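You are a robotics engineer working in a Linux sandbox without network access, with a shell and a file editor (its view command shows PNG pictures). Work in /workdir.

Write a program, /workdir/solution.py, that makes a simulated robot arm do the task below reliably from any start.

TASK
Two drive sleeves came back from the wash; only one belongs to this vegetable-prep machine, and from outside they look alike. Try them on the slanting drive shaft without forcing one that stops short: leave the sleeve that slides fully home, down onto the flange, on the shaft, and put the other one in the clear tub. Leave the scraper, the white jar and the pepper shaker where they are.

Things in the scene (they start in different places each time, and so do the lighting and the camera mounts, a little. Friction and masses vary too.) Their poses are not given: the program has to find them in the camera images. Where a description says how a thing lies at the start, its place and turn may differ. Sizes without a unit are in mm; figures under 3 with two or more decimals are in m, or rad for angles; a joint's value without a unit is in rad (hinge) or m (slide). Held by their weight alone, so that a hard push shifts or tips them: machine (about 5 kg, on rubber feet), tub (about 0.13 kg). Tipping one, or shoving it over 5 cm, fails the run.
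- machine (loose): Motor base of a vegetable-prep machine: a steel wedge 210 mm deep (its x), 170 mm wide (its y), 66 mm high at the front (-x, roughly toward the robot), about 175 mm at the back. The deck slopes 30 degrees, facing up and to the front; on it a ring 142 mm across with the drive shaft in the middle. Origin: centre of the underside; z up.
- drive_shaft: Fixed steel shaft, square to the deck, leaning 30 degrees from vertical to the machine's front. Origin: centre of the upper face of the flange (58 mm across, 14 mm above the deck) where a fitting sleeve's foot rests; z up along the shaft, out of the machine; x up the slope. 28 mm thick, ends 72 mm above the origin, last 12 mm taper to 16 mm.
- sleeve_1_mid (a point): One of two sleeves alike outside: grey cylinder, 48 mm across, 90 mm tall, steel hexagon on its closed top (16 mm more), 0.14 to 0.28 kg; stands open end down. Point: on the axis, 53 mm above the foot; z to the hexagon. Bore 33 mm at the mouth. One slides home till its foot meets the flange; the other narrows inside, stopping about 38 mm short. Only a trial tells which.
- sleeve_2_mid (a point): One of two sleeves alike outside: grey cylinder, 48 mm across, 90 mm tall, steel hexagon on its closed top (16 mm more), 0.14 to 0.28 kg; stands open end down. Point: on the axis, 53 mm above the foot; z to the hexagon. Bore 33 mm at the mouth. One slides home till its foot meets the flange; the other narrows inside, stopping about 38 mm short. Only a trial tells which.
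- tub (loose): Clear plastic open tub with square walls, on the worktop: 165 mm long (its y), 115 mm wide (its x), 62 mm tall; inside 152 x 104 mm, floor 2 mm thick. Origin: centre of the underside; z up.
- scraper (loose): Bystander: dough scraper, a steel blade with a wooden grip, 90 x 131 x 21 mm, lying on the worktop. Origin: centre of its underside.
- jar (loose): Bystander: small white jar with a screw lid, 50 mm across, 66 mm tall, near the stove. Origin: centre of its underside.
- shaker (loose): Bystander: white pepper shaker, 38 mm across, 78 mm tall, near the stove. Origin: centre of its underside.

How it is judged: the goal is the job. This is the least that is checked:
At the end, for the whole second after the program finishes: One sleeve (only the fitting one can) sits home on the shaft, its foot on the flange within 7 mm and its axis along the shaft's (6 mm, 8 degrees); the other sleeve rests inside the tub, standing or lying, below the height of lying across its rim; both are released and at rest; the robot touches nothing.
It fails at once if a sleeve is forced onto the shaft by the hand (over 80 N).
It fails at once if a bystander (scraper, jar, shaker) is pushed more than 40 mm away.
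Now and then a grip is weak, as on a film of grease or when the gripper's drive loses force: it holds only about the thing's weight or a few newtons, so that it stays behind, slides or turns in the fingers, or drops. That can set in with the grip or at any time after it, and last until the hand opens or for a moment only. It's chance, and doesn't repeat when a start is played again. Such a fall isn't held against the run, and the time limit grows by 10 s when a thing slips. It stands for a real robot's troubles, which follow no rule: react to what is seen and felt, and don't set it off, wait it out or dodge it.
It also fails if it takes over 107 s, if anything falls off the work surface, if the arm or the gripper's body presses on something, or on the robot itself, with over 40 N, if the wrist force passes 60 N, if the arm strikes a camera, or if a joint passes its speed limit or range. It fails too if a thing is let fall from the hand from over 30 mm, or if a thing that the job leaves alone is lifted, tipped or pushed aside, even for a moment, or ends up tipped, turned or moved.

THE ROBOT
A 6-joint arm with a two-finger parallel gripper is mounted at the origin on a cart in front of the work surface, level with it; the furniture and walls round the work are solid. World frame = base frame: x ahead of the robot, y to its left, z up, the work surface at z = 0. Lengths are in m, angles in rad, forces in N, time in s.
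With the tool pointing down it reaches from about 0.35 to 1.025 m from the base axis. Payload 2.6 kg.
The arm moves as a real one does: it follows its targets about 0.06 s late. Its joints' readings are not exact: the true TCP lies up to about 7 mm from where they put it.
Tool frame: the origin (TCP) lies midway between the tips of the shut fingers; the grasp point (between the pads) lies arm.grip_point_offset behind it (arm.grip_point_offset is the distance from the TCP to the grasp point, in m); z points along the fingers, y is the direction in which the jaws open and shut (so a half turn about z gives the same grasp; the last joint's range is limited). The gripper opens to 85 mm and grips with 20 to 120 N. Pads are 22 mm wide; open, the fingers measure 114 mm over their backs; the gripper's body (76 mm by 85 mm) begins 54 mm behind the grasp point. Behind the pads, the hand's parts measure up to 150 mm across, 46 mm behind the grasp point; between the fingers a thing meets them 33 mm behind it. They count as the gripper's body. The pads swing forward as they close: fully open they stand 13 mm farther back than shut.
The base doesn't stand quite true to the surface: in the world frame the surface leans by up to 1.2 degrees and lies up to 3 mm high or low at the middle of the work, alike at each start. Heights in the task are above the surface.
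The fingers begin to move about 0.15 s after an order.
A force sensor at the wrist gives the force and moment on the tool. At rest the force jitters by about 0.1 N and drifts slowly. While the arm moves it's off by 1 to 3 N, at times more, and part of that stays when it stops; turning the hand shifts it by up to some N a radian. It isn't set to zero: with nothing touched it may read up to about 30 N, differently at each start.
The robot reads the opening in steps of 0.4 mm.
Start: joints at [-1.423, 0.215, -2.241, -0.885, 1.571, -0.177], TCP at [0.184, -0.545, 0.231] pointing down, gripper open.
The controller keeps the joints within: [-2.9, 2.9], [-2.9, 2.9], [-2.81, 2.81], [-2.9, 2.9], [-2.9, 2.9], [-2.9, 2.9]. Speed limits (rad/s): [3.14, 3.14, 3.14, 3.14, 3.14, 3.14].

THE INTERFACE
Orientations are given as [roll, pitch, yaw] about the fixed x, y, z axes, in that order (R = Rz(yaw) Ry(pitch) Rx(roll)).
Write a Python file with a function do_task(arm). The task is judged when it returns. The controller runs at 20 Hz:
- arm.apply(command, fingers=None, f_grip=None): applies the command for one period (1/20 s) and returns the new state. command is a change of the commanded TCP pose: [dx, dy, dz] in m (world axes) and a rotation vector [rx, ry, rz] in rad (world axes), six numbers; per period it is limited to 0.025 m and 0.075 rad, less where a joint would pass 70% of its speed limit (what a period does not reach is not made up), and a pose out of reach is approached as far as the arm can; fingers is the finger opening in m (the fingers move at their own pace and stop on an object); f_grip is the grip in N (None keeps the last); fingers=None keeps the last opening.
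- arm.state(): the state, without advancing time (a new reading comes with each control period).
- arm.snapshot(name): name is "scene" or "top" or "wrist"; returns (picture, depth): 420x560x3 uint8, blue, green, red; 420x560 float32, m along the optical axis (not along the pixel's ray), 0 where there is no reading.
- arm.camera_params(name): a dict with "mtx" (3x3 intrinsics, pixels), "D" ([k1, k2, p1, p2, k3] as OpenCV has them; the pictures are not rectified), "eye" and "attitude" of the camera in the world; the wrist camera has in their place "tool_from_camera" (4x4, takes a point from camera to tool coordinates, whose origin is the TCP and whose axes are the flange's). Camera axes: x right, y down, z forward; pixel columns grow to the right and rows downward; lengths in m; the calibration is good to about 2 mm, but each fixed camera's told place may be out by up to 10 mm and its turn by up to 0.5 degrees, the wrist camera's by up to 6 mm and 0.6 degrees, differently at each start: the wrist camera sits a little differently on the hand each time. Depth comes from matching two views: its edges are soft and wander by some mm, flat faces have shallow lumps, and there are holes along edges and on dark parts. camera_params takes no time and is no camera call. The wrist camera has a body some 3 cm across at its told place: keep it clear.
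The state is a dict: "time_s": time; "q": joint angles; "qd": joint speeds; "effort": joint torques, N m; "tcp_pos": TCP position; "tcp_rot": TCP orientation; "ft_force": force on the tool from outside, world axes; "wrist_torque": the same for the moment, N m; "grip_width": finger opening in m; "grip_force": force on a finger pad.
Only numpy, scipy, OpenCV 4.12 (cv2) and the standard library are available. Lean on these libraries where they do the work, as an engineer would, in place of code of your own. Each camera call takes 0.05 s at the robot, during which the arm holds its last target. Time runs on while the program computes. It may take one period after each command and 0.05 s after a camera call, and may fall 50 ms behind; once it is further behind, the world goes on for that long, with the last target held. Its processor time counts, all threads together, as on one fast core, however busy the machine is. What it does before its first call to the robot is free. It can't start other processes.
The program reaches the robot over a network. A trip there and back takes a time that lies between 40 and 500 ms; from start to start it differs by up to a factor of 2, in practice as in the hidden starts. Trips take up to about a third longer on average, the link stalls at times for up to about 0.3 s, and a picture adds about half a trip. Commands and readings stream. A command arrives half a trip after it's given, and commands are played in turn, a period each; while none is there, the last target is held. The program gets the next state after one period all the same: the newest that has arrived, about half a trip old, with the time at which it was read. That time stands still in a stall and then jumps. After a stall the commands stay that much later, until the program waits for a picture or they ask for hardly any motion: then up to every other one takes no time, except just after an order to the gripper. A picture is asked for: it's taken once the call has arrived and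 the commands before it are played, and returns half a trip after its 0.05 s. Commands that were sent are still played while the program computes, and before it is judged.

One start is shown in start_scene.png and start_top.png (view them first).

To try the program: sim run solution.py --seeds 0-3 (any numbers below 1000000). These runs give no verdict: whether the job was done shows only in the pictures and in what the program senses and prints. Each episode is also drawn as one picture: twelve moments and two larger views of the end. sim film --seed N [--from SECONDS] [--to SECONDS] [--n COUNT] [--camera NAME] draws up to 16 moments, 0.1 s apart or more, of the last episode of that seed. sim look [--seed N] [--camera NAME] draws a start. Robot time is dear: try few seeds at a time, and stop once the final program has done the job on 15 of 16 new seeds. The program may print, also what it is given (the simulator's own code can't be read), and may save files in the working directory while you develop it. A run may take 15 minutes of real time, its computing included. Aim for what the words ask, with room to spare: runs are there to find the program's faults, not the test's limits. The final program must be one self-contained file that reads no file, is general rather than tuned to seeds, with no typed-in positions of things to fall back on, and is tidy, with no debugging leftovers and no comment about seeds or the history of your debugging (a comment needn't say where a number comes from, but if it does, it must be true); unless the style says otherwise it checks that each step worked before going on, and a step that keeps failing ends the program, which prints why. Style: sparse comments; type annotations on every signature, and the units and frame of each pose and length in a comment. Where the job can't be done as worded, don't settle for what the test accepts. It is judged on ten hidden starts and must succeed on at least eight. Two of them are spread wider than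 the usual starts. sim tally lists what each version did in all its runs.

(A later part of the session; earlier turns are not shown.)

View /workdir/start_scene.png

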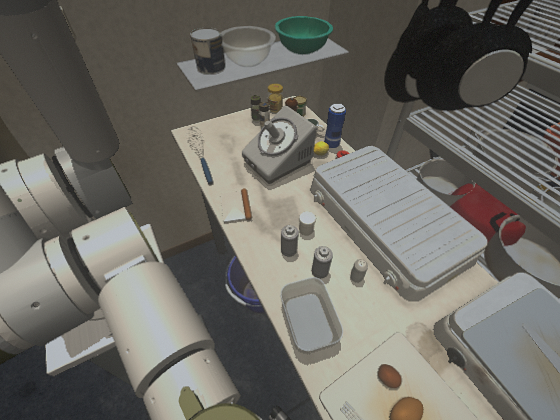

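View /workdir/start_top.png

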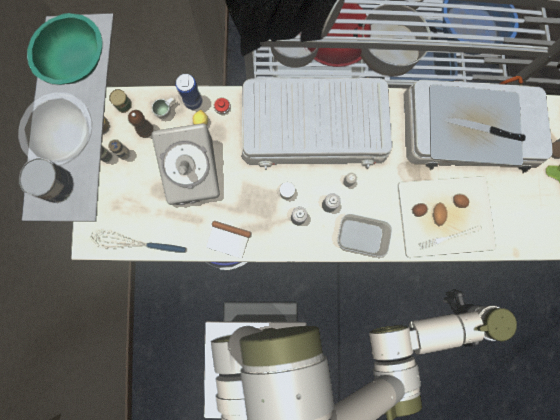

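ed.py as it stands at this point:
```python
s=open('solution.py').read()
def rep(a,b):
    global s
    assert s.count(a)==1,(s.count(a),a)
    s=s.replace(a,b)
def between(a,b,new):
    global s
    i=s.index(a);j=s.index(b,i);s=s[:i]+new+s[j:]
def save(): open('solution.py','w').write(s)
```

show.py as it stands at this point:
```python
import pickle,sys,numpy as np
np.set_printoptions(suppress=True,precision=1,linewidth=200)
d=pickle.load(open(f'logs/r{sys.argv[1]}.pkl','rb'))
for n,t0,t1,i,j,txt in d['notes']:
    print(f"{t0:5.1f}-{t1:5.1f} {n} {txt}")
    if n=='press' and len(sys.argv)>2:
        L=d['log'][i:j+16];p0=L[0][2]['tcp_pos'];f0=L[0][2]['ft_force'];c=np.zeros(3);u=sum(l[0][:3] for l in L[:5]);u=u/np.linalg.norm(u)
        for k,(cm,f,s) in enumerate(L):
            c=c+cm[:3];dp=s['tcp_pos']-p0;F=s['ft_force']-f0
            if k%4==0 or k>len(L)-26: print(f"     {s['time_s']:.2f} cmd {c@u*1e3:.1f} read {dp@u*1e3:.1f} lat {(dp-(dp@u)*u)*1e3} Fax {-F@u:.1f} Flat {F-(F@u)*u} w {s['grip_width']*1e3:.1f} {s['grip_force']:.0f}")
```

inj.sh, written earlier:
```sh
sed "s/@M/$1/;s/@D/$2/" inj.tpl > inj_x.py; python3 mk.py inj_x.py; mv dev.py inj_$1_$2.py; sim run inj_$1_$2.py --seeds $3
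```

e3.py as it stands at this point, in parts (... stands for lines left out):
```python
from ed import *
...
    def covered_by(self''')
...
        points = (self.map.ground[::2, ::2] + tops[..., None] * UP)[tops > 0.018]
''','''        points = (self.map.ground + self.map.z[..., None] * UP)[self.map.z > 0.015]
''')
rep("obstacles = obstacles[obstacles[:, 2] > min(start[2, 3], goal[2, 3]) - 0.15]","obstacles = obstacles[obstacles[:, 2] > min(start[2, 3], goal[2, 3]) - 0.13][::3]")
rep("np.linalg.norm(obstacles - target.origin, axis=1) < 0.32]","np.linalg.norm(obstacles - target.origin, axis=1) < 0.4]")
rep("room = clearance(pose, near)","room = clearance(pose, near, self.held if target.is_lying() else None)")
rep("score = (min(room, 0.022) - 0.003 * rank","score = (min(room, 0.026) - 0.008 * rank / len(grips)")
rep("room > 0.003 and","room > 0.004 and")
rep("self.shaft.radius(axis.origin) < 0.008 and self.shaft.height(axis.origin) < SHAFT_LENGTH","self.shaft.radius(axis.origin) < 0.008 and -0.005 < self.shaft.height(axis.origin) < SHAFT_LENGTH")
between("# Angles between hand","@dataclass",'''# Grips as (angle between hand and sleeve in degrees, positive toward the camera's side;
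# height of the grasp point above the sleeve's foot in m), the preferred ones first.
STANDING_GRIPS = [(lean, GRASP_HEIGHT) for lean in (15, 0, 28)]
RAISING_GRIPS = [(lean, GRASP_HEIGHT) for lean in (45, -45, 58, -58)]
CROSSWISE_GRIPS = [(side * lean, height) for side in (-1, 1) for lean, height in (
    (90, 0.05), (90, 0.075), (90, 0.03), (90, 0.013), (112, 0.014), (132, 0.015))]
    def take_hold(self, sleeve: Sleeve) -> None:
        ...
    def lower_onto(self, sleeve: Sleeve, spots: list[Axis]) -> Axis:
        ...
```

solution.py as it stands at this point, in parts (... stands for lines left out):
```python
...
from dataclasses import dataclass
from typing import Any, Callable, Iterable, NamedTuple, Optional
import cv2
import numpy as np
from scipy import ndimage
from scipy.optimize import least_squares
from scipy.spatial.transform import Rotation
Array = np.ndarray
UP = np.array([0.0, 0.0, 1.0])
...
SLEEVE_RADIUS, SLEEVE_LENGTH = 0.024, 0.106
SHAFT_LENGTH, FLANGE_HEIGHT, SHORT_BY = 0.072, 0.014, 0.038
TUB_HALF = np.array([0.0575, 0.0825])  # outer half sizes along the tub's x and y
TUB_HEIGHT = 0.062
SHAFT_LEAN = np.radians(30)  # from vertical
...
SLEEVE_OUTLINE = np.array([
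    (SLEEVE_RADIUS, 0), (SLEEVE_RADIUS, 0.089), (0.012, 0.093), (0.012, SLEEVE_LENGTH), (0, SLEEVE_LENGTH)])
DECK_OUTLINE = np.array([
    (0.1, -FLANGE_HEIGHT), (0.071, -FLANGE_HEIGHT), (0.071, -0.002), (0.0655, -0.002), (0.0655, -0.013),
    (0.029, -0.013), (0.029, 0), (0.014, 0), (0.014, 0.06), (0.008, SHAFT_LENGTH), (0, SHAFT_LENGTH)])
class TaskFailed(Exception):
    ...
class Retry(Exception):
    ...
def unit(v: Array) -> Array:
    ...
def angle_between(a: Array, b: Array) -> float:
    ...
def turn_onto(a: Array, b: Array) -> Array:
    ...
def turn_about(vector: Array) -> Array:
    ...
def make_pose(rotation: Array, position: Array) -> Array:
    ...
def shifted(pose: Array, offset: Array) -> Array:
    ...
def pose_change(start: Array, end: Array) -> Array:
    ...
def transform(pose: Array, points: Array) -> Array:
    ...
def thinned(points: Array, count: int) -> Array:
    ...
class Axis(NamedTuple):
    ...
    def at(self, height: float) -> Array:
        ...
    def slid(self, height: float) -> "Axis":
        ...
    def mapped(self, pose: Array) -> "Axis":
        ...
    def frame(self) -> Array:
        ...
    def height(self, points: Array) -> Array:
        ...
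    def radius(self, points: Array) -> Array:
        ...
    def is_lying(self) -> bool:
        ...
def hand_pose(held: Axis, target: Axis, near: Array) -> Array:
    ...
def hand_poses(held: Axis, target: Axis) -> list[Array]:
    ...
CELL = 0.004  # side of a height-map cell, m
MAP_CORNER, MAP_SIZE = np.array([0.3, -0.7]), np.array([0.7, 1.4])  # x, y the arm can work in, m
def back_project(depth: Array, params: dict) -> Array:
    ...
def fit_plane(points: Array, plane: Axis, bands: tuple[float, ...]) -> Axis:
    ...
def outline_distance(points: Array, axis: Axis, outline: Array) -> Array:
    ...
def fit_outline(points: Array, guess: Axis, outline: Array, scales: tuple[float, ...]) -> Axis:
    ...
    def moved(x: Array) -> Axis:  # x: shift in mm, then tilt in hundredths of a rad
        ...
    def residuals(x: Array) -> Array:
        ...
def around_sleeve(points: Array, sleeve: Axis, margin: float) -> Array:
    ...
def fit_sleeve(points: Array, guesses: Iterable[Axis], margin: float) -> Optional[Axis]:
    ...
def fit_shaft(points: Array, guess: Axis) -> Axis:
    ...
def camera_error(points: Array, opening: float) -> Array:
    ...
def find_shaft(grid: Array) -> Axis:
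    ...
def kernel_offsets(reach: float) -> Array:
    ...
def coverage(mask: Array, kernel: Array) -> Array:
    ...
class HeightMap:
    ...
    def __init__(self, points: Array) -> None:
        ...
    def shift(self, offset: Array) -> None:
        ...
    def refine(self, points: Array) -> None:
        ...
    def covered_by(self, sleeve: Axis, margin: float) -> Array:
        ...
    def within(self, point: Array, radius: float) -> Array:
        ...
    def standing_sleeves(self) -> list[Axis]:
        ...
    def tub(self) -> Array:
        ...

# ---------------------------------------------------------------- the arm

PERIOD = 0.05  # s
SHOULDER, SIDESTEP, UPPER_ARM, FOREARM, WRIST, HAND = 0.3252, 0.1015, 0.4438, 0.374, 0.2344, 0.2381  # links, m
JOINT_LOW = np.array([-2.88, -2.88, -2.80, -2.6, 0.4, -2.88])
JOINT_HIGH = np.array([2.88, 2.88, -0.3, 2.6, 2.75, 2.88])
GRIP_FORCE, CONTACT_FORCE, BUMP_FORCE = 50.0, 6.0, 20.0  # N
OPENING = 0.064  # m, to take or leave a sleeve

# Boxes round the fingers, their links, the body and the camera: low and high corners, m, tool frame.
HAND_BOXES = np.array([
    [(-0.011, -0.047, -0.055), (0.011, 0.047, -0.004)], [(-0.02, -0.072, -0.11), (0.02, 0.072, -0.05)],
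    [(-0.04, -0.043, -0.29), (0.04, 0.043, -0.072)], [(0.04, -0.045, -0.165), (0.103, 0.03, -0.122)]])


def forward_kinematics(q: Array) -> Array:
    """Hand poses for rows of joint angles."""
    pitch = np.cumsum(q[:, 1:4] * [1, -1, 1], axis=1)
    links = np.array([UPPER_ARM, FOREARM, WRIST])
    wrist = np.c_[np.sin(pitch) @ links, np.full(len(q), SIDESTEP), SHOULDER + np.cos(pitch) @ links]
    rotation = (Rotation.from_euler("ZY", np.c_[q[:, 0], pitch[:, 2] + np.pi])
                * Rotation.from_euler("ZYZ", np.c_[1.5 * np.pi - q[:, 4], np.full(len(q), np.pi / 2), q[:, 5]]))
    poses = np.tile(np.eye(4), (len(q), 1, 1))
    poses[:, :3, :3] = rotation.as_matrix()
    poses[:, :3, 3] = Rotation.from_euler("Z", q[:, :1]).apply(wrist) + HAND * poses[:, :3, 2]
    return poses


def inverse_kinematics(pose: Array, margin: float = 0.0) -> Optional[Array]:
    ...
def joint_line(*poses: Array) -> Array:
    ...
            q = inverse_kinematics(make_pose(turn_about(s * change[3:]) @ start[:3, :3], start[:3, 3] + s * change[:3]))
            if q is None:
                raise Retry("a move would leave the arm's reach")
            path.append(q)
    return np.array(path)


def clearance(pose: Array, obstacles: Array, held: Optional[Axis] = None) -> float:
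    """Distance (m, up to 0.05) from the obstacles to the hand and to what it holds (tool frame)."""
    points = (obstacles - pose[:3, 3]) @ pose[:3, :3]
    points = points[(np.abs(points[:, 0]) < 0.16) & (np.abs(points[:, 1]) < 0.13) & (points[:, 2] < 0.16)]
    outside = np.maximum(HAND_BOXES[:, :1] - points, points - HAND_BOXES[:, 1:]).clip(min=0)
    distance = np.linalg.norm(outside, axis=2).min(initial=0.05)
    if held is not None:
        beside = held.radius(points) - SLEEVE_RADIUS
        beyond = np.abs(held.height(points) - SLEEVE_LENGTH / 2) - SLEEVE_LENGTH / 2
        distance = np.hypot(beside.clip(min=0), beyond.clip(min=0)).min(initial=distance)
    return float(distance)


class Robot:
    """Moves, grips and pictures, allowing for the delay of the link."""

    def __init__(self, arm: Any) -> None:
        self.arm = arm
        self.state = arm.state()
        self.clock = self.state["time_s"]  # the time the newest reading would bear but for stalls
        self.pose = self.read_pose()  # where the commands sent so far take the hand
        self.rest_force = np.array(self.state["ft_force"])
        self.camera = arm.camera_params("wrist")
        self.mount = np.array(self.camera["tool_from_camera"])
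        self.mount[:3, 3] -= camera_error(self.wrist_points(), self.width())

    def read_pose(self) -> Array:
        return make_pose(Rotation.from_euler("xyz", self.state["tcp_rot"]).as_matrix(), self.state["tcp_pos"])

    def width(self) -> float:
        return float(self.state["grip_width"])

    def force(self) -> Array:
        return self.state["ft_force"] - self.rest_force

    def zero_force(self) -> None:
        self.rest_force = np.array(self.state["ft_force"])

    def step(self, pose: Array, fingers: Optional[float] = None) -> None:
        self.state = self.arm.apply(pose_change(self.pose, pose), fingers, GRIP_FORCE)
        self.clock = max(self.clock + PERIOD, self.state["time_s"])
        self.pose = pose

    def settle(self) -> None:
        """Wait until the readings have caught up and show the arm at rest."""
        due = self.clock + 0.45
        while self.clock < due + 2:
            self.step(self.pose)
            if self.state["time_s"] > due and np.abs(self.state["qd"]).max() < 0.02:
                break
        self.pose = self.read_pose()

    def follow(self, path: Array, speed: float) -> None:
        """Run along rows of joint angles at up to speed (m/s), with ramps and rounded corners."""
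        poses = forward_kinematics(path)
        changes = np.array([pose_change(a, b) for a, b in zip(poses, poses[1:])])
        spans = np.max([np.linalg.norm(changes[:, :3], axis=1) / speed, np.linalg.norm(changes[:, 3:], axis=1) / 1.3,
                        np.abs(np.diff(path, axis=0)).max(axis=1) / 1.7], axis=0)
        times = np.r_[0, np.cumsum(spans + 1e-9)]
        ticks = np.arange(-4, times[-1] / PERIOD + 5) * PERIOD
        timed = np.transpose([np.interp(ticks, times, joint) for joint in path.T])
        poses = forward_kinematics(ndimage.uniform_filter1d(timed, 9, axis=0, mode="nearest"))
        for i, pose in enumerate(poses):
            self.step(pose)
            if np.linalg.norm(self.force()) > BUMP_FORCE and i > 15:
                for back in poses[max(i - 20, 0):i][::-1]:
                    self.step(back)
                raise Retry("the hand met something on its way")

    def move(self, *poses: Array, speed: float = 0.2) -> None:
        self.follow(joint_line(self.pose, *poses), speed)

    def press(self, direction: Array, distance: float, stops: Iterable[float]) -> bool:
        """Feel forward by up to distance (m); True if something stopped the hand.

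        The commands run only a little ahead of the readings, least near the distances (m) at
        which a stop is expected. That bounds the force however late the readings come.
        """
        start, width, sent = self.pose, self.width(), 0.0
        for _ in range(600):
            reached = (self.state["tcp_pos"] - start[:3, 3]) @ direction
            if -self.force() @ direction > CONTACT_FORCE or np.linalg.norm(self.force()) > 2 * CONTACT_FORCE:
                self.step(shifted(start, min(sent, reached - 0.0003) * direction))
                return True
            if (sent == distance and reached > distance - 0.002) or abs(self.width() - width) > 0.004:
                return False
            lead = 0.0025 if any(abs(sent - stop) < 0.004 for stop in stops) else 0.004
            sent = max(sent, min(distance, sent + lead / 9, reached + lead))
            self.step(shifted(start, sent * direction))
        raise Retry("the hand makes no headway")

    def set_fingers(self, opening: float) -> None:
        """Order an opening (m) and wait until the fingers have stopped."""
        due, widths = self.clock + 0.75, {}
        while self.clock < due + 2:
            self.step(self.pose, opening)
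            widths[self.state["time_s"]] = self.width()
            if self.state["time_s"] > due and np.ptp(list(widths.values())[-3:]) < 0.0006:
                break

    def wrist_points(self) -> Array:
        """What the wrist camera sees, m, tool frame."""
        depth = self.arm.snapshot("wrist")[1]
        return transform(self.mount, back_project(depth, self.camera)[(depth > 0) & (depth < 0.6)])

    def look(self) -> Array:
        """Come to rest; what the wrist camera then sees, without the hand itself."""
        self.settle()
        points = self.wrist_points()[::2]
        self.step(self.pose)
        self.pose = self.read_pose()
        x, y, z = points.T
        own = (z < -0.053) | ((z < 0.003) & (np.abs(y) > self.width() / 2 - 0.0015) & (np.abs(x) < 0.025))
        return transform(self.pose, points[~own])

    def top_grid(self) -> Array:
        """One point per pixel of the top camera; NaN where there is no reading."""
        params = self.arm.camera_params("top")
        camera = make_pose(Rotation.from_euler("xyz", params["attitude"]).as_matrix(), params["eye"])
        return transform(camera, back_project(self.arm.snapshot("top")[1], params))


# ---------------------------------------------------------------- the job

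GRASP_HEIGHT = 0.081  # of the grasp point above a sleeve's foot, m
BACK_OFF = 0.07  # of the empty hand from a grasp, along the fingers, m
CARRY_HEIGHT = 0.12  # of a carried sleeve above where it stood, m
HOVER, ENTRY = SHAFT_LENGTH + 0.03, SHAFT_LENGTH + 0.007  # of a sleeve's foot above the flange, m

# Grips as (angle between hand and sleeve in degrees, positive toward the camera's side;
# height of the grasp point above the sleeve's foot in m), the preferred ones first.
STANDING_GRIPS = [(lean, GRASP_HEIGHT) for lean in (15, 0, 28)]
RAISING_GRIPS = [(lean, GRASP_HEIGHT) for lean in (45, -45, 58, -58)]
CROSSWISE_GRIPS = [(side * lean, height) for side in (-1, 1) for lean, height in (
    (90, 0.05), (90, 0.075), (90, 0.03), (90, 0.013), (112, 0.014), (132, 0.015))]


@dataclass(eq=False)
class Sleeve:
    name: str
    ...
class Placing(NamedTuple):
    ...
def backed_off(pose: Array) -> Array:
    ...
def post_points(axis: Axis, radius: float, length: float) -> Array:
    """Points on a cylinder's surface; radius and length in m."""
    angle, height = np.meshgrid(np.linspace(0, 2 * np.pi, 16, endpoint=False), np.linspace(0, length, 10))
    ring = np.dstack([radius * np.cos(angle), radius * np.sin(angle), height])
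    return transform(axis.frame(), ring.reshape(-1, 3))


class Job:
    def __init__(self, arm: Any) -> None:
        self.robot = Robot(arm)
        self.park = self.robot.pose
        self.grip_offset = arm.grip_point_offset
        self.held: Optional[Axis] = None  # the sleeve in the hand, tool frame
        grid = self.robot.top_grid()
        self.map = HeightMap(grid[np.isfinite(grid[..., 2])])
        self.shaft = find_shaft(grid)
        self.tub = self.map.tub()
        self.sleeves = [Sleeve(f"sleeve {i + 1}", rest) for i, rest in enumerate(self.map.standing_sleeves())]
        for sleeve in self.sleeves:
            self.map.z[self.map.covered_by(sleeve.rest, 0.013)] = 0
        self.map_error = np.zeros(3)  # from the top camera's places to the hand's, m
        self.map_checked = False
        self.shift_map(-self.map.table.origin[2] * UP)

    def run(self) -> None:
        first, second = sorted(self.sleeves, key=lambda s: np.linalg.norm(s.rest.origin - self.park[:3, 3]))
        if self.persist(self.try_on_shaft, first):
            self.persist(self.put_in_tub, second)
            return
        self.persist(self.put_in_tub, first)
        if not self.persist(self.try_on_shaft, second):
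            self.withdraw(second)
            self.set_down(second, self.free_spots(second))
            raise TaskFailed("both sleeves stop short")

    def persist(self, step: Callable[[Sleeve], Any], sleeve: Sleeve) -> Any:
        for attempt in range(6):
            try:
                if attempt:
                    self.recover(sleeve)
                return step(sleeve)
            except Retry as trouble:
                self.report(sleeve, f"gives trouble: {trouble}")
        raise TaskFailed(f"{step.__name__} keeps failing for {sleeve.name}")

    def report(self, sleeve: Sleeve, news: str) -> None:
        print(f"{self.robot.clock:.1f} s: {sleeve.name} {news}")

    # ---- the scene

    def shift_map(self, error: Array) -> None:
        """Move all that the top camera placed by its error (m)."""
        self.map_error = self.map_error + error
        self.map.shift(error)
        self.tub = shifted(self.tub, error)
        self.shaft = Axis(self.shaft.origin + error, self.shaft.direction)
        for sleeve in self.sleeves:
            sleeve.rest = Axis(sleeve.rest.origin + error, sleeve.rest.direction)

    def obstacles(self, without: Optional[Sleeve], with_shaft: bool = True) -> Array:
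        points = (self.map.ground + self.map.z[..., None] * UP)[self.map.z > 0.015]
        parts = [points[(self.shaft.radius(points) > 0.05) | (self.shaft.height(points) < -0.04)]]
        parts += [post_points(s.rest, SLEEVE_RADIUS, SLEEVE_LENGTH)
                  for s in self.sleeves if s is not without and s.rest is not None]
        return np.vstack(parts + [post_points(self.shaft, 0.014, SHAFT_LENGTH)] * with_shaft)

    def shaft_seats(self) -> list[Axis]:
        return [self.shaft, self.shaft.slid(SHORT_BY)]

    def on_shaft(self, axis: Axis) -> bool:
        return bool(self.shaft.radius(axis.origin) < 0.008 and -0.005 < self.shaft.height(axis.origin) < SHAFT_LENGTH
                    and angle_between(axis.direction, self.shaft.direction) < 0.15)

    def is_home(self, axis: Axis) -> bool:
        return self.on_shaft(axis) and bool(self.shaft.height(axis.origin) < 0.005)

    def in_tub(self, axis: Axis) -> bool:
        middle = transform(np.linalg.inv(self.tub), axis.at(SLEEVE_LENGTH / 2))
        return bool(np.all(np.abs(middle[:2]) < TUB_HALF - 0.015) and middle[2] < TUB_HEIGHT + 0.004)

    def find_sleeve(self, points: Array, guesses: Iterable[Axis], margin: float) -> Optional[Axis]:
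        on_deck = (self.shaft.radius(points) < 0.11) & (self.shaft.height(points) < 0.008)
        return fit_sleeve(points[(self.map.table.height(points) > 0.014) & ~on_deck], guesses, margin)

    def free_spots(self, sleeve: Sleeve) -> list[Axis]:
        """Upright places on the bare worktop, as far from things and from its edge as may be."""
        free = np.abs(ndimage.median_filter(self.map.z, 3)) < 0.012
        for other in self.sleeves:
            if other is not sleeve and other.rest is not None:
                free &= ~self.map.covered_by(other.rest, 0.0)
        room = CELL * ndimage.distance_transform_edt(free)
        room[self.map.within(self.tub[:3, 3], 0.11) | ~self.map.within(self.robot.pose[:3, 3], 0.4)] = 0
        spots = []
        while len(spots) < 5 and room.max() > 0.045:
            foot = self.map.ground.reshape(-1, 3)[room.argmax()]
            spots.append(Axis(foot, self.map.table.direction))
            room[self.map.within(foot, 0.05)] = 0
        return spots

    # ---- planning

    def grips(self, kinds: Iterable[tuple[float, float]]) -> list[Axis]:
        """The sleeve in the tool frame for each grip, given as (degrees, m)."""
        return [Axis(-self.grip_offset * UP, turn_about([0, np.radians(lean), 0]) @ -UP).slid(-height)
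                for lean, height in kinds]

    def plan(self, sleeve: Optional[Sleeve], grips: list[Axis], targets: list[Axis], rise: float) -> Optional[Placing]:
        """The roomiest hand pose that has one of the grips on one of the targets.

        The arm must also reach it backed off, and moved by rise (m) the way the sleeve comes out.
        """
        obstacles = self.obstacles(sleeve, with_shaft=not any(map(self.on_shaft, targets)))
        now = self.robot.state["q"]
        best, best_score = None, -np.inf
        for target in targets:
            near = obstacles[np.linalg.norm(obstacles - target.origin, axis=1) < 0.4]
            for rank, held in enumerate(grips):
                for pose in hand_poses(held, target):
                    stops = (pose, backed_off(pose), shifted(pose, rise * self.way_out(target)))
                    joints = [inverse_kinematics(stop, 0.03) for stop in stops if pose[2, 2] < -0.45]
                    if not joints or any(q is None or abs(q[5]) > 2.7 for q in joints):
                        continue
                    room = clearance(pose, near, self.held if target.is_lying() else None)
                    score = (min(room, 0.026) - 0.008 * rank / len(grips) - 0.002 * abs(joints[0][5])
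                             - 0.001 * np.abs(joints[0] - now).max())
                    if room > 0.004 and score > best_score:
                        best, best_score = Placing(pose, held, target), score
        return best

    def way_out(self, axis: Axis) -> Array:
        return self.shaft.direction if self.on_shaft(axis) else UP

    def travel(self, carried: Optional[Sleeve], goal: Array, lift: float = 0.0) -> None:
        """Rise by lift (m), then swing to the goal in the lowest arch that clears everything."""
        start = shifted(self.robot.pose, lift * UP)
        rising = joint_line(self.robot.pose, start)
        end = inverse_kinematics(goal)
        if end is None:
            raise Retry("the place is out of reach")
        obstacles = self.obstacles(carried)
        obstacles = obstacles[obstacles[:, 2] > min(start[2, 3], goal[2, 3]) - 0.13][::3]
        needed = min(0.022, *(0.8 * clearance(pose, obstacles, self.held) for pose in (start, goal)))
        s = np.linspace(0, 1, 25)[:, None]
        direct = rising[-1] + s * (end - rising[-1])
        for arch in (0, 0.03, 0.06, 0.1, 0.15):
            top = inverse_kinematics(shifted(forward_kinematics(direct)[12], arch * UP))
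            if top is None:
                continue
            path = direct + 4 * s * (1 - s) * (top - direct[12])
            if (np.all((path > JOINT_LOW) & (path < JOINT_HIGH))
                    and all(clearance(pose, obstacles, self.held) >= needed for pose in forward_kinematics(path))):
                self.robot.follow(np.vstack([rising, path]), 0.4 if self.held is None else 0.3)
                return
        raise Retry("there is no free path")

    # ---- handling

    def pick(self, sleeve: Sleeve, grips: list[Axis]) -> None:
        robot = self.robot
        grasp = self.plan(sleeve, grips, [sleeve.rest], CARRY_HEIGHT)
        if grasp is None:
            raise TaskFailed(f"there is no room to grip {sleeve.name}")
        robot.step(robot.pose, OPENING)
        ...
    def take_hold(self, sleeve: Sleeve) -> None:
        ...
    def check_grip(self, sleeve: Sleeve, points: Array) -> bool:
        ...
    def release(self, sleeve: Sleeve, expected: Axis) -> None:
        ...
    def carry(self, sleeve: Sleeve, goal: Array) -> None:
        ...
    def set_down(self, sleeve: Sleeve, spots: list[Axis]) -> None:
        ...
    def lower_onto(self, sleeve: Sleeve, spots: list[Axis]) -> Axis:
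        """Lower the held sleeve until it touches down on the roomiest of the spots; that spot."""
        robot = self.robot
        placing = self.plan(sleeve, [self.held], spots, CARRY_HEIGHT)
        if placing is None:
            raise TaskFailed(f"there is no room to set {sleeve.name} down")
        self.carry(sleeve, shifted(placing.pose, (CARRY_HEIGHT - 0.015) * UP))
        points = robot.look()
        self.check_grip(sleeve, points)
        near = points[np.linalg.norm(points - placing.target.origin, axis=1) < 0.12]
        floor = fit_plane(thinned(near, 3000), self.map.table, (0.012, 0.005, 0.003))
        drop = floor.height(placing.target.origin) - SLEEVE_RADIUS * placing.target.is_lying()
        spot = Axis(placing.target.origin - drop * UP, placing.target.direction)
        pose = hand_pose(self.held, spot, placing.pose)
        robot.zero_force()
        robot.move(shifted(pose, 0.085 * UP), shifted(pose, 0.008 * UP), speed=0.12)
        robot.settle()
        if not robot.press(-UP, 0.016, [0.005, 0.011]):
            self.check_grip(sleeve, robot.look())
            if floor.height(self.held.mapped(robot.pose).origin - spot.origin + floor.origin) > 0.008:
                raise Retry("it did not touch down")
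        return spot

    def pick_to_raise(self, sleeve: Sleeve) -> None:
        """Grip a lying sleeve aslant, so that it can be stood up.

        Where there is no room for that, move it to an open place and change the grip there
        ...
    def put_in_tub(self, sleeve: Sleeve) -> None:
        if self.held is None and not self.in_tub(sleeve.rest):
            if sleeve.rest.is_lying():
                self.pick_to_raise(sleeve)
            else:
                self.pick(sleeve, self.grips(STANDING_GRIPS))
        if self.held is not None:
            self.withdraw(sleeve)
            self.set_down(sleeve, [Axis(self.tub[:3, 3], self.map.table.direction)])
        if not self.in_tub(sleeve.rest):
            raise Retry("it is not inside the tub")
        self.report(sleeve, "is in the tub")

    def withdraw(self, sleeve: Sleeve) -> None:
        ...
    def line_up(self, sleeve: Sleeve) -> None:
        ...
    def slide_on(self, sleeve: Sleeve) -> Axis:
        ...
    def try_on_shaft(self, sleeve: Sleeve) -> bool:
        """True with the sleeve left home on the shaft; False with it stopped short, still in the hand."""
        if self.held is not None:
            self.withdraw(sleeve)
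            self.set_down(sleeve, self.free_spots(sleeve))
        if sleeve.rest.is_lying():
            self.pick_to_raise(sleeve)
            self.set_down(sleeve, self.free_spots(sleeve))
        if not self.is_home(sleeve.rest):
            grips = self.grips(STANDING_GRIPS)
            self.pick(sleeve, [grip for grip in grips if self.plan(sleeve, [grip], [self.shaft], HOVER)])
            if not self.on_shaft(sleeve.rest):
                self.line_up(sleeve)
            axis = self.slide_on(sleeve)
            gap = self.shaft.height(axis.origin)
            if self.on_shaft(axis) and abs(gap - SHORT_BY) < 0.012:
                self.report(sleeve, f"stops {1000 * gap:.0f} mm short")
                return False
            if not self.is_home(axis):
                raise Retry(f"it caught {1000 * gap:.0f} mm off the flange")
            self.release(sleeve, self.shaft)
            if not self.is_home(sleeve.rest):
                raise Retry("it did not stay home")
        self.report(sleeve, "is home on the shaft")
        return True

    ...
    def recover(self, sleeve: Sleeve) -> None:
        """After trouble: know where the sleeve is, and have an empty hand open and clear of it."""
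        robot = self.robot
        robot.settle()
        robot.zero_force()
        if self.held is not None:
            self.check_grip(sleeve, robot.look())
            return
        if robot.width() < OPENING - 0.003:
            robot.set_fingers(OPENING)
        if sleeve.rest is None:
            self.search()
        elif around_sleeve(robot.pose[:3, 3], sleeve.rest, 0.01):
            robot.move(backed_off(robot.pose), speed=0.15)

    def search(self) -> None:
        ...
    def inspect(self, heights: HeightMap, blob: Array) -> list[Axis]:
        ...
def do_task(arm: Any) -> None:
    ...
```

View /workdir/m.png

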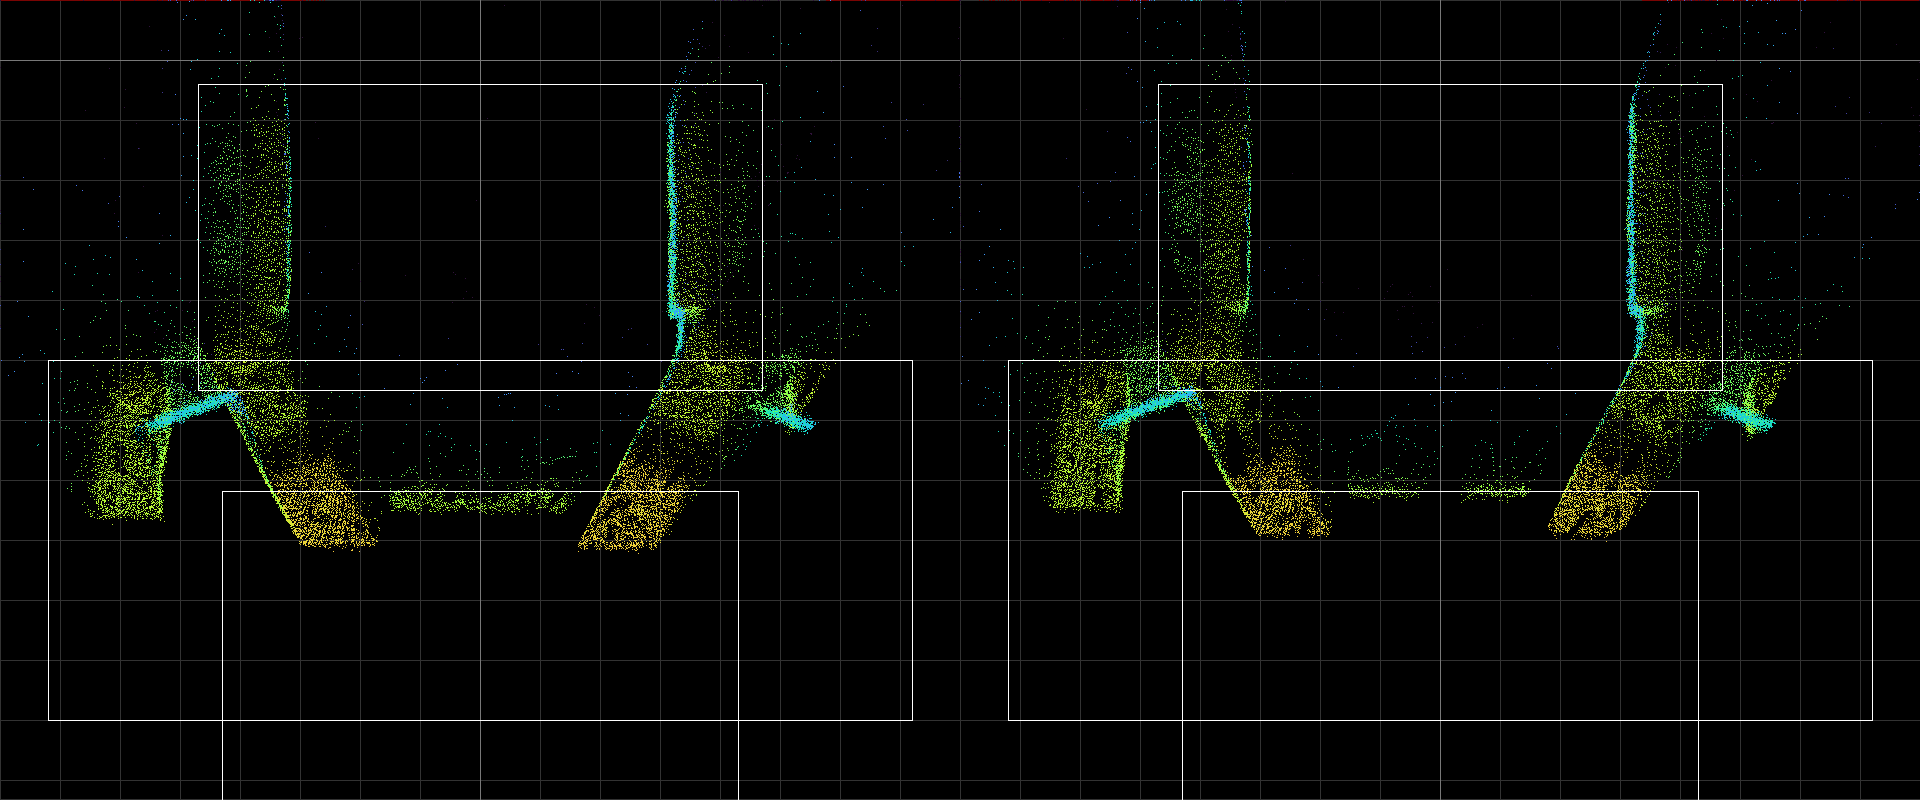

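```bash
cd /workdir; cat > e5.py <<'E'
from ed import *
between("# Boxes round the fingers","def forward_kin",'''# Boxes round the opened fingers, their outer and inner links, the body and the camera:
# low and high corners, m, tool frame.
HAND_BOXES = np.array([
    [(-0.011, -0.047, -0.055), (0.011, 0.047, -0.004)],
    [(-0.014, -0.066, -0.125), (0.014, 0.066, -0.048)],
    [(-0.02, -0.04, -0.11), (0.02, 0.04, -0.055)],
    [(-0.04, -0.043, -0.29), (0.04, 0.043, -0.072)],
    [(0.04, -0.045, -0.165), (0.103, 0.03, -0.122)]])


''')
rep("room > 0.004 and","room > 0.003 and")
save()
E
python3 e5.py; bash inj.sh line_up 14 7-9
```

```text
seed 7: ran (22.37 s, 0.81 s of it while the program computed)
  peaks (forces smoothed over 0.04 s; joint_speed as a share of its limit): {'wrist_N': 6.25, 'joint_speed': 0.27}
  printed:
    INJECT 8.275
    11.8 s: sleeve 1 gives trouble: it slipped out of the hand
    Stopped: there is no room to grip sleeve 1
    log 13
seed 8: ran (26.15 s, 0.85 s of it while the program computed)
  peaks (forces smoothed over 0.04 s; joint_speed as a share of its limit): {'wrist_N': 9.41, 'joint_speed': 0.3}
  printed:
    INJECT 8.3333
    11.0 s: sleeve 1 gives trouble: it slipped out of the hand
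    22.4 s: sleeve 1 gives trouble: there is no free path
    22.9 s: sleeve 1 gives trouble: there is no free path
    23.4 s: sleeve 1 gives trouble: there is no free path
    24.0 s: sleeve 1 gives trouble: there is no free path
    24.5 s: sleeve 1 gives trouble: there is no free path
    Stopped: try_on_shaft keeps failing for sleeve 1
    log 14
seed 9: ran (103.46 s, 1.66 s of it while the program computed)
  peaks (forces smoothed over 0.04 s; joint_speed as a share of its limit): {'wrist_N': 15.73, 'joint_speed': 0.53}
  printed:
    INJECT 7.75
    10.4 s: sleeve 2 gives trouble: it slipped out of the hand
    64.9 s: sleeve 2 stops 37 mm short
    77.0 s: sleeve 2 is in the tub
    101.9 s: sleeve 1 is home on the shaft
    Done.
    log 15
seed 7 drawn, picture: /workdir/pics/film_23_7.png
seed 8 drawn, picture: /workdir/pics/film_23_8.png
seed 9 drawn, picture: /workdir/pics/film_23_9.png
3 run
```

```bash
cd /workdir; python3 show.py 15 | cut -c1-150 | head -40; python3 show.py 14;  python3 rp.py 13 14| grep -v None
```

View /workdir/pics/film_23_9.png

View /workdir/m.png

```text
  1.0-  2.6 travel 
  7.0-  7.0 check_grip False grasp [ -0.7   0.  -18.6] dir [-0.261 -0.    -0.965] vs shaft [-201.5 -445.8   14.9] [-167.5 -440. ] shaft [594.8 209.9 1
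  0.9-  7.0 pick 
  7.0-  9.5 travel 
 10.4- 10.4 check_grip exc empty
  7.0- 10.4 line_up 
 11.9- 14.7 travel 
 15.7- 17.6 travel 
 10.4- 18.8 recover 
 18.9- 19.8 travel 
 24.2- 24.2 check_grip False grasp [ 67.9   0.1 -15.1] dir [1.    0.001 0.007] vs shaft [ -76.9 -387.9  -32.7] [ -13.5 -388.5] shaft [594.8 209.9 130.
 18.8- 24.2 pick 
 24.5- 26.5 travel 
 27.6- 27.6 check_grip False grasp [ 67.7   0.1 -15.2] dir [1.    0.003 0.008] vs shaft [-138.2 -184.1   87.8] [-137.2 -255.9] shaft [594.8 209.9 130.
 29.4- 31.7 press True
 36.8- 36.8 check_grip False grasp [  2.7   0.2 -15.6] dir [ 0.688  0.003 -0.726] vs shaft [-180.4 -191.2    7. ] [-178.5 -262.9] shaft [594.8 209.9 1
 36.9- 38.9 travel 
 39.9- 39.9 check_grip False grasp [  2.6   0.2 -15.6] dir [ 0.687  0.009 -0.727] vs shaft [-149.5 -238.6   70.1] [-114.8 -233.2] shaft [594.8 209.9 1
 41.6- 43.9 press True
 43.9- 46.6 release Axis(origin=array([ 0.4342, -0.0305,  0.0018]), direction=array([0.0108, 0.002 , 0.9999])) gap -0.021520888229456532 tub [-0.0839 
 36.8- 46.6 set_down 
 46.7- 48.3 travel 
 52.7- 52.7 check_grip False grasp [ -1.1  -0.  -18.4] dir [-0.259 -0.004 -0.966] vs shaft [-189.6 -243.7   -8.3] [-155.7 -238.2] shaft [594.8 209.9 1
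 46.6- 52.7 pick 
 52.7- 54.5 travel 
 55.5- 55.5 check_grip False grasp [ -1.1  -0.  -18.3] dir [-0.259 -0.005 -0.966] vs shaft [ -0.5   0.2 101.8] [-0.4  0.2] shaft [594.8 209.9 130.5]
 57.2- 57.2 check_grip False grasp [ -1.1  -0.1 -18.4] dir [-0.257 -0.006 -0.966] vs shaft [-0.8 -0.4 78.5] [-0.6 -0.3] shaft [589.8 220.6 133.4]
 52.7- 57.6 line_up 
 57.6- 63.9 press True
 64.9- 64.9 check_grip False grasp [ -1.2   0.  -18.3] dir [-0.216 -0.003 -0.976] vs shaft [-1.1 -0.1 37.4] [1.6 0.1] shaft [589.8 220.6 133.4]
 66.9- 66.9 check_grip False grasp [ -1.2  -0.  -18.3] dir [-0.238 -0.003 -0.971] vs shaft [ -0.7   0.2 103.3] [0.6 0.1] shaft [589.8 220.6 133.4]
 64.9- 66.9 withdraw 
 66.9- 69.5 travel 
 70.5- 70.5 check_grip False grasp [ -1.2  -0.  -18.3] dir [-0.248 -0.003 -0.969] vs shaft [ -63. -575.   53.] [ -26.8 -568.8] shaft [589.8 220.6 133.
 72.2- 74.2 press True
 74.2- 77.0 release Axis(origin=array([ 0.5213, -0.3581,  0.0069]), direction=array([-0.0036,  0.0177,  0.9998])) gap -0.03622225077414966 tub [ 0.003
 66.9- 77.0 set_down 
 77.1- 78.3 travel 
 82.7- 82.7 check_grip False grasp [ -0.9  -0.1 -18.4] dir [-0.258 -0.005 -0.966] vs shaft [-102.3 -287.   -54.1] [ -66.6 -281.5] shaft [589.8 220.6 1
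 77.0- 82.7 pick 
  1.2-  2.9 travel 
  7.6-  7.6 check_grip False grasp [  0.2   0.2 -18.7] dir [-0.26  -0.001 -0.965] vs shaft [-168.5 -471.     2.9] [-133.6 -464.6] shaft [586.6 290.6 132.1]
  1.2-  7.6 pick 
  7.6- 10.1 travel 
 11.0- 11.3 check_grip exc empty
  7.6- 11.3 line_up 
 12.6- 15.6 travel 
 16.7- 18.9 travel 
 20.2- 20.9 travel 
 11.3- 22.3 recover 
 22.4- 22.4 travel 
 22.3- 22.4 pick 
 22.4- 22.8 recover 
 22.9- 22.9 travel 
 22.8- 22.9 pick 
 22.9- 23.4 recover 
 23.4- 23.4 travel 
 23.4- 23.4 pick 
 23.4- 23.9 recover 
 24.0- 24.0 travel 
 23.9- 24.0 pick 
 24.0- 24.5 recover 
 24.5- 24.5 travel 
 24.5- 24.5 pick 
11.8 s: sleeve 1 gives trouble: it slipped out of the hand
EXC TaskFailed('there is no room to grip sleeve 1')
Axis(origin=array([ 0.525, -0.184,  0.027]), direction=array([ 0.785, -0.619,  0.006]))
(-45, 0.081) [-0.564  0.877 -1.466  0.005  1.639  0.078] [0. 0. 0. 0. 0.]
(-58, 0.081) [-0.559  0.791 -1.713 -0.382  1.623  0.096] [0. 0. 0. 0. 0.]
(-90, 0.05) [-0.531  0.848 -2.221 -1.503  1.564  0.137] [0.   0.   0.   0.   0.02]
(-90, 0.075) [-0.537  0.855 -2.154 -1.443  1.564  0.131] [0.    0.    0.    0.    0.018]
(-90, 0.03) [-0.526  0.846 -2.273 -1.553  1.564  0.142] [0.013 0.01  0.013 0.    0.023]
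(-90, 0.013) [-0.522  0.846 -2.317 -1.597  1.564  0.146] [0.017 0.    0.022 0.011 0.034]
11.0 s: sleeve 1 gives trouble: it slipped out of the hand
22.4 s: sleeve 1 gives trouble: there is no free path
22.9 s: sleeve 1 gives trouble: there is no free path
23.4 s: sleeve 1 gives trouble: there is no free path
24.0 s: sleeve 1 gives trouble: there is no free path
24.5 s: sleeve 1 gives trouble: there is no free path
EXC TaskFailed('try_on_shaft keeps failing for sleeve 1')
Axis(origin=array([ 0.552, -0.045,  0.025]), direction=array([ 0.967, -0.254,  0.004]))
(-45, 0.081) [-0.263  0.887 -1.451  0.014  1.565 -0.002] [0.    0.    0.    0.    0.001]
(-58, 0.081) [-0.263  0.798 -1.702 -0.376  1.565 -0.004] [0. 0. 0. 0. 0.]
(-90, 0.05) [-0.265  0.854 -2.223 -1.51   1.568 -0.008] [0.007 0.    0.009 0.005 0.014]
(-90, 0.075) [-0.264  0.86  -2.154 -1.448  1.568 -0.007] [0.    0.    0.    0.    0.014]
(-90, 0.03) [-0.265  0.852 -2.277 -1.562  1.568 -0.008] [0.02  0.009 0.018 0.006 0.016]
(-90, 0.013) [-0.265  0.853 -2.322 -1.609  1.568 -0.008] [0.035 0.026 0.03  0.013 0.018]
```

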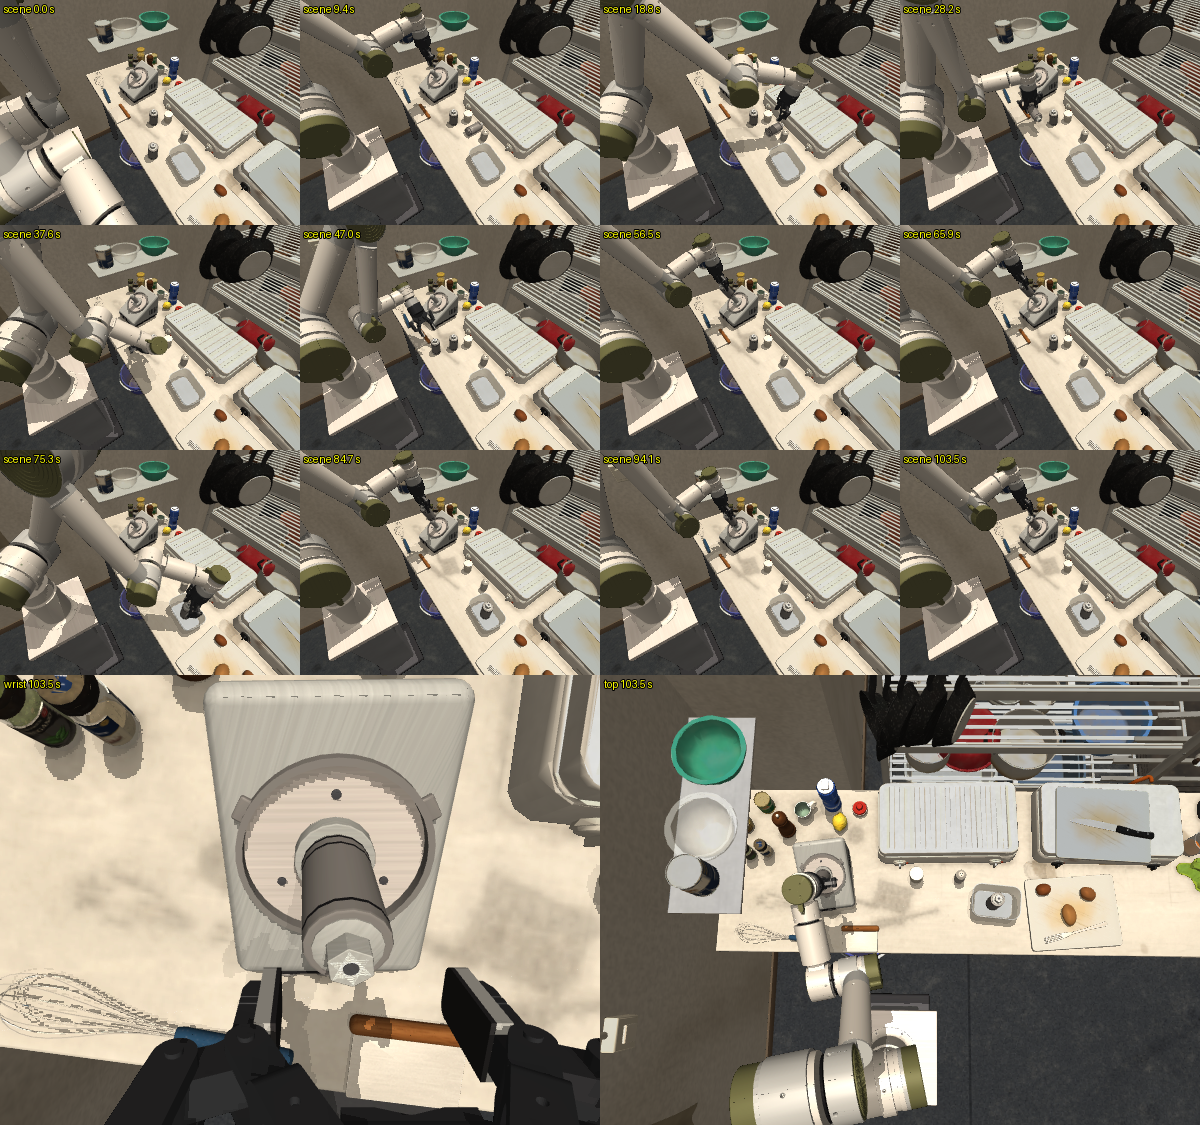

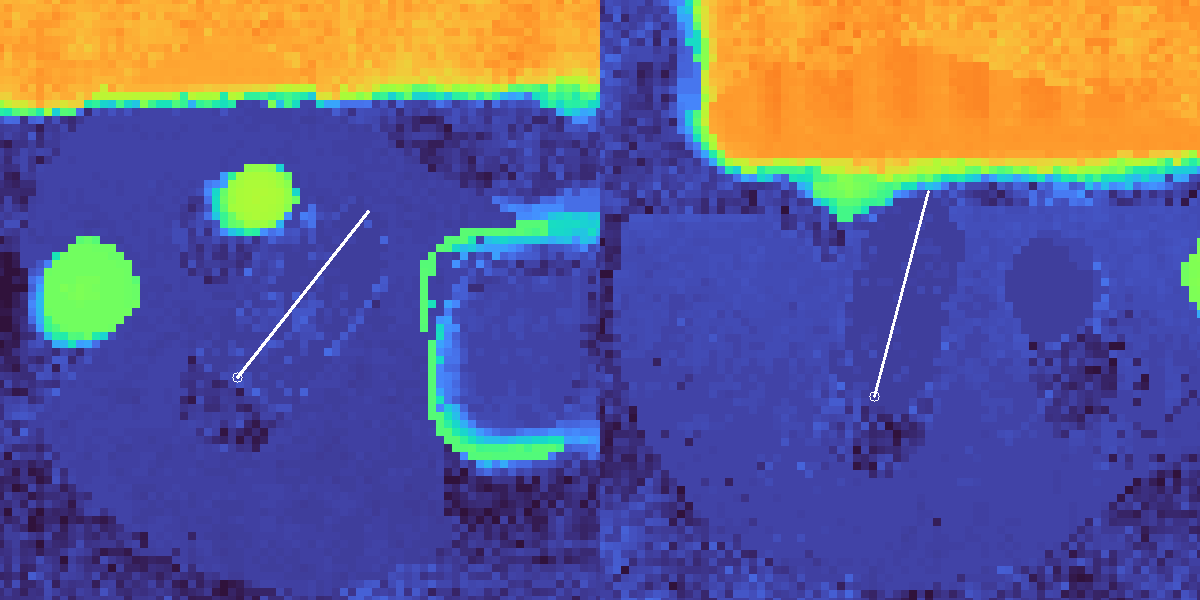

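```bash
cd /workdir; cat > e6.py <<'E'
from ed import *
between("    def follow(self","    def press(",'''    def follow(self, poses: Array) -> None:
        """Run through hand poses, one a period; back out if the hand meets something."""
        for i, pose in enumerate(poses):
            self.step(pose)
            if i > 15 and np.linalg.norm(self.force()) > BUMP_FORCE:
                for back in poses[max(i - 20, 0):i][::-1]:
                    self.step(back)
                raise Retry("the hand met something on its way")

    def move(self, *poses: Array, speed: float) -> None:
        """Go in straight lines through the hand poses at up to speed (m/s)."""
        self.follow(trajectory(joint_line(self.pose, *poses), speed))

''')
rep('''def clearance(pose''','''def trajectory(path: Array, speed: float) -> Array:
    """A hand pose per period along rows of joint angles, at up to speed (m/s), with ramps and round corners."""
    poses = forward_kinematics(path)
    changes = np.array([pose_change(a, b) for a, b in zip(poses, poses[1:])])
    spans = np.max([np.linalg.norm(changes[:, :3], axis=1) / speed,
                    np.linalg.norm(changes[:, 3:], axis=1) / TURN_SPEED,
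                    np.abs(np.diff(path, axis=0)).max(axis=1) / JOINT_SPEED], axis=0)
    times = np.r_[0, np.cumsum(spans + 1e-9)]
    ticks = np.arange(-4, times[-1] / PERIOD + 5) * PERIOD
    timed = np.transpose([np.interp(ticks, times, joint) for joint in path.T])
    return forward_kinematics(ndimage.uniform_filter1d(timed, 9, axis=0, mode="nearest"))


def clearance(pose''')
rep("GRIP_FORCE, CONTACT_FORCE","TURN_SPEED, JOINT_SPEED = 1.3, 1.7  # rad/s\nGRIP_FORCE, CONTACT_FORCE")
between("    def travel(self","    # ---- handling",'''    def travel(self, carried: Optional[Sleeve], goal: Array, lift: float = 0.0) -> None:
        """Rise by at least lift (m), swing over at the lowest level that clears all, and sink to the goal."""
        start = self.robot.pose
        obstacles = self.obstacles(carried)
        obstacles = obstacles[obstacles[:, 2] > min(start[2, 3], goal[2, 3]) - 0.13][::3]

        def room(poses: Array) -> Array:
            return np.array([clearance(pose, obstacles, self.held) for pose in poses])

        for extra in (0, 0.03, 0.06, 0.1, 0.15):
            level = min(start[2, 3] + lift, goal[2, 3]) + extra
            rising = joint_line(start, shifted(start, max(level - start[2, 3], lift) * UP))
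            sinking = joint_line(shifted(goal, max(level - goal[2, 3], 0) * UP), goal)
            poses = trajectory(np.vstack([rising, np.linspace(rising[-1], sinking[0], 25), sinking]),
                               0.4 if carried is None else 0.27)
            # Close to either end, the path need be no roomier than going straight up from there.
            needed = np.full(len(poses), 0.02)
            for end in (forward_kinematics(rising), forward_kinematics(sinking)):
                away = np.linalg.norm(poses[:, :2, 3] - end[0, :2, 3], axis=1)
                needed = np.minimum(needed, 0.7 * room(end[::2]).min() + 0.15 * away - 0.002)
            if np.all(room(poses[::2]) >= needed[::2]):
                self.robot.follow(poses)
                return
        raise Retry("there is no free path")

''')
rep('''    (90, 0.05), (90, 0.075), (90, 0.03), (90, 0.013), (112, 0.014), (132, 0.015))]''','''    (90, 0.05), (90, 0.07), (90, 0.035), (90, 0.023), (90, 0.013), (102, 0.025), (115, 0.014), (132, 0.015))]''')
rep('''        robot.settle()
        robot.zero_force()
        if self.held is not None:
            self.check_grip(sleeve, robot.look())
            return
        if robot.width() < OPENING - 0.003:
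            robot.set_fingers(OPENING)
        if sleeve.rest is None:
            self.search()
        elif around_sleeve(robot.pose[:3, 3], sleeve.rest, 0.01):
            robot.move''','''        if self.held is not None:
            self.check_grip(sleeve, robot.look())
        elif sleeve.rest is None:
            robot.step(robot.pose, OPENING)
            self.search()
        elif around_sleeve(robot.pose[:3, 3], sleeve.rest, 0.01):
            robot.set_fingers(OPENING)
            robot.move''')
rep("shifted(pose, 0.008 * UP), speed=0.12)","shifted(pose, 0.006 * UP), speed=0.12)")
rep("robot.press(-UP, 0.016, [0.005, 0.011])","robot.press(-UP, 0.014, [0.004, 0.01])")
save()
E
python3 e6.py; bash inj.sh line_up 14 7-8; bash inj.sh slide_on 12 10; bash inj.sh withdraw 8 11
```

```text
seed 7: ran (25.67 s, 0.68 s of it while the program computed)
  peaks (forces smoothed over 0.04 s; joint_speed as a share of its limit): {'wrist_N': 5.79, 'joint_speed': 0.33}
  printed:
    INJECT 8.2833
    12.3 s: sleeve 1 gives trouble: it slipped out of the hand
    16.2 s: sleeve 1 gives trouble: it is nowhere to be seen
    18.0 s: sleeve 1 gives trouble: it is nowhere to be seen
    19.9 s: sleeve 1 gives trouble: it is nowhere to be seen
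    21.8 s: sleeve 1 gives trouble: it is nowhere to be seen
    23.7 s: sleeve 1 gives trouble: it is nowhere to be seen
    Stopped: try_on_shaft keeps failing for sleeve 1
    log 17
seed 8: ran (20.75 s, 0.73 s of it while the program computed)
  peaks (forces smoothed over 0.04 s; joint_speed as a share of its limit): {'wrist_N': 9.09, 'joint_speed': 0.33}
  printed:
    INJECT 8.375
    11.7 s: sleeve 1 gives trouble: it slipped out of the hand
    Stopped: there is no room to grip sleeve 1
    log 16
seed 7 drawn, picture: /workdir/pics/film_25_7.png
seed 8 drawn, picture: /workdir/pics/film_25_8.png
2 run
seed 10: ran (74.84 s, 0.9 s of it while the program computed)
  peaks (forces smoothed over 0.04 s; joint_speed as a share of its limit): {'wrist_N': 18.86, 'joint_speed': 0.55}
  printed:
    INJECT 13.8833
    15.4 s: sleeve 1 gives trouble: it slipped out of the hand
    35.0 s: sleeve 1 stops 37 mm short
    47.1 s: sleeve 1 is in the tub
    73.2 s: sleeve 2 is home on the shaft
    Done.
    log 18
seed 10 drawn, picture: /workdir/pics/film_26_10.png
1 run
seed 11: ran (67.42 s, 0.8 s of it while the program computed)
  peaks (forces smoothed over 0.04 s; joint_speed as a share of its limit): {'wrist_N': 17.93, 'joint_speed': 0.53}
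  printed:
    20.1 s: sleeve 1 stops 37 mm short
    INJECT 20.525
    22.2 s: sleeve 1 gives trouble: it slipped out of the hand
    40.1 s: sleeve 1 is in the tub
    65.9 s: sleeve 2 is home on the shaft
    Done.
    log 19
seed 11 drawn, picture: /workdir/pics/film_27_11.png
1 run
```

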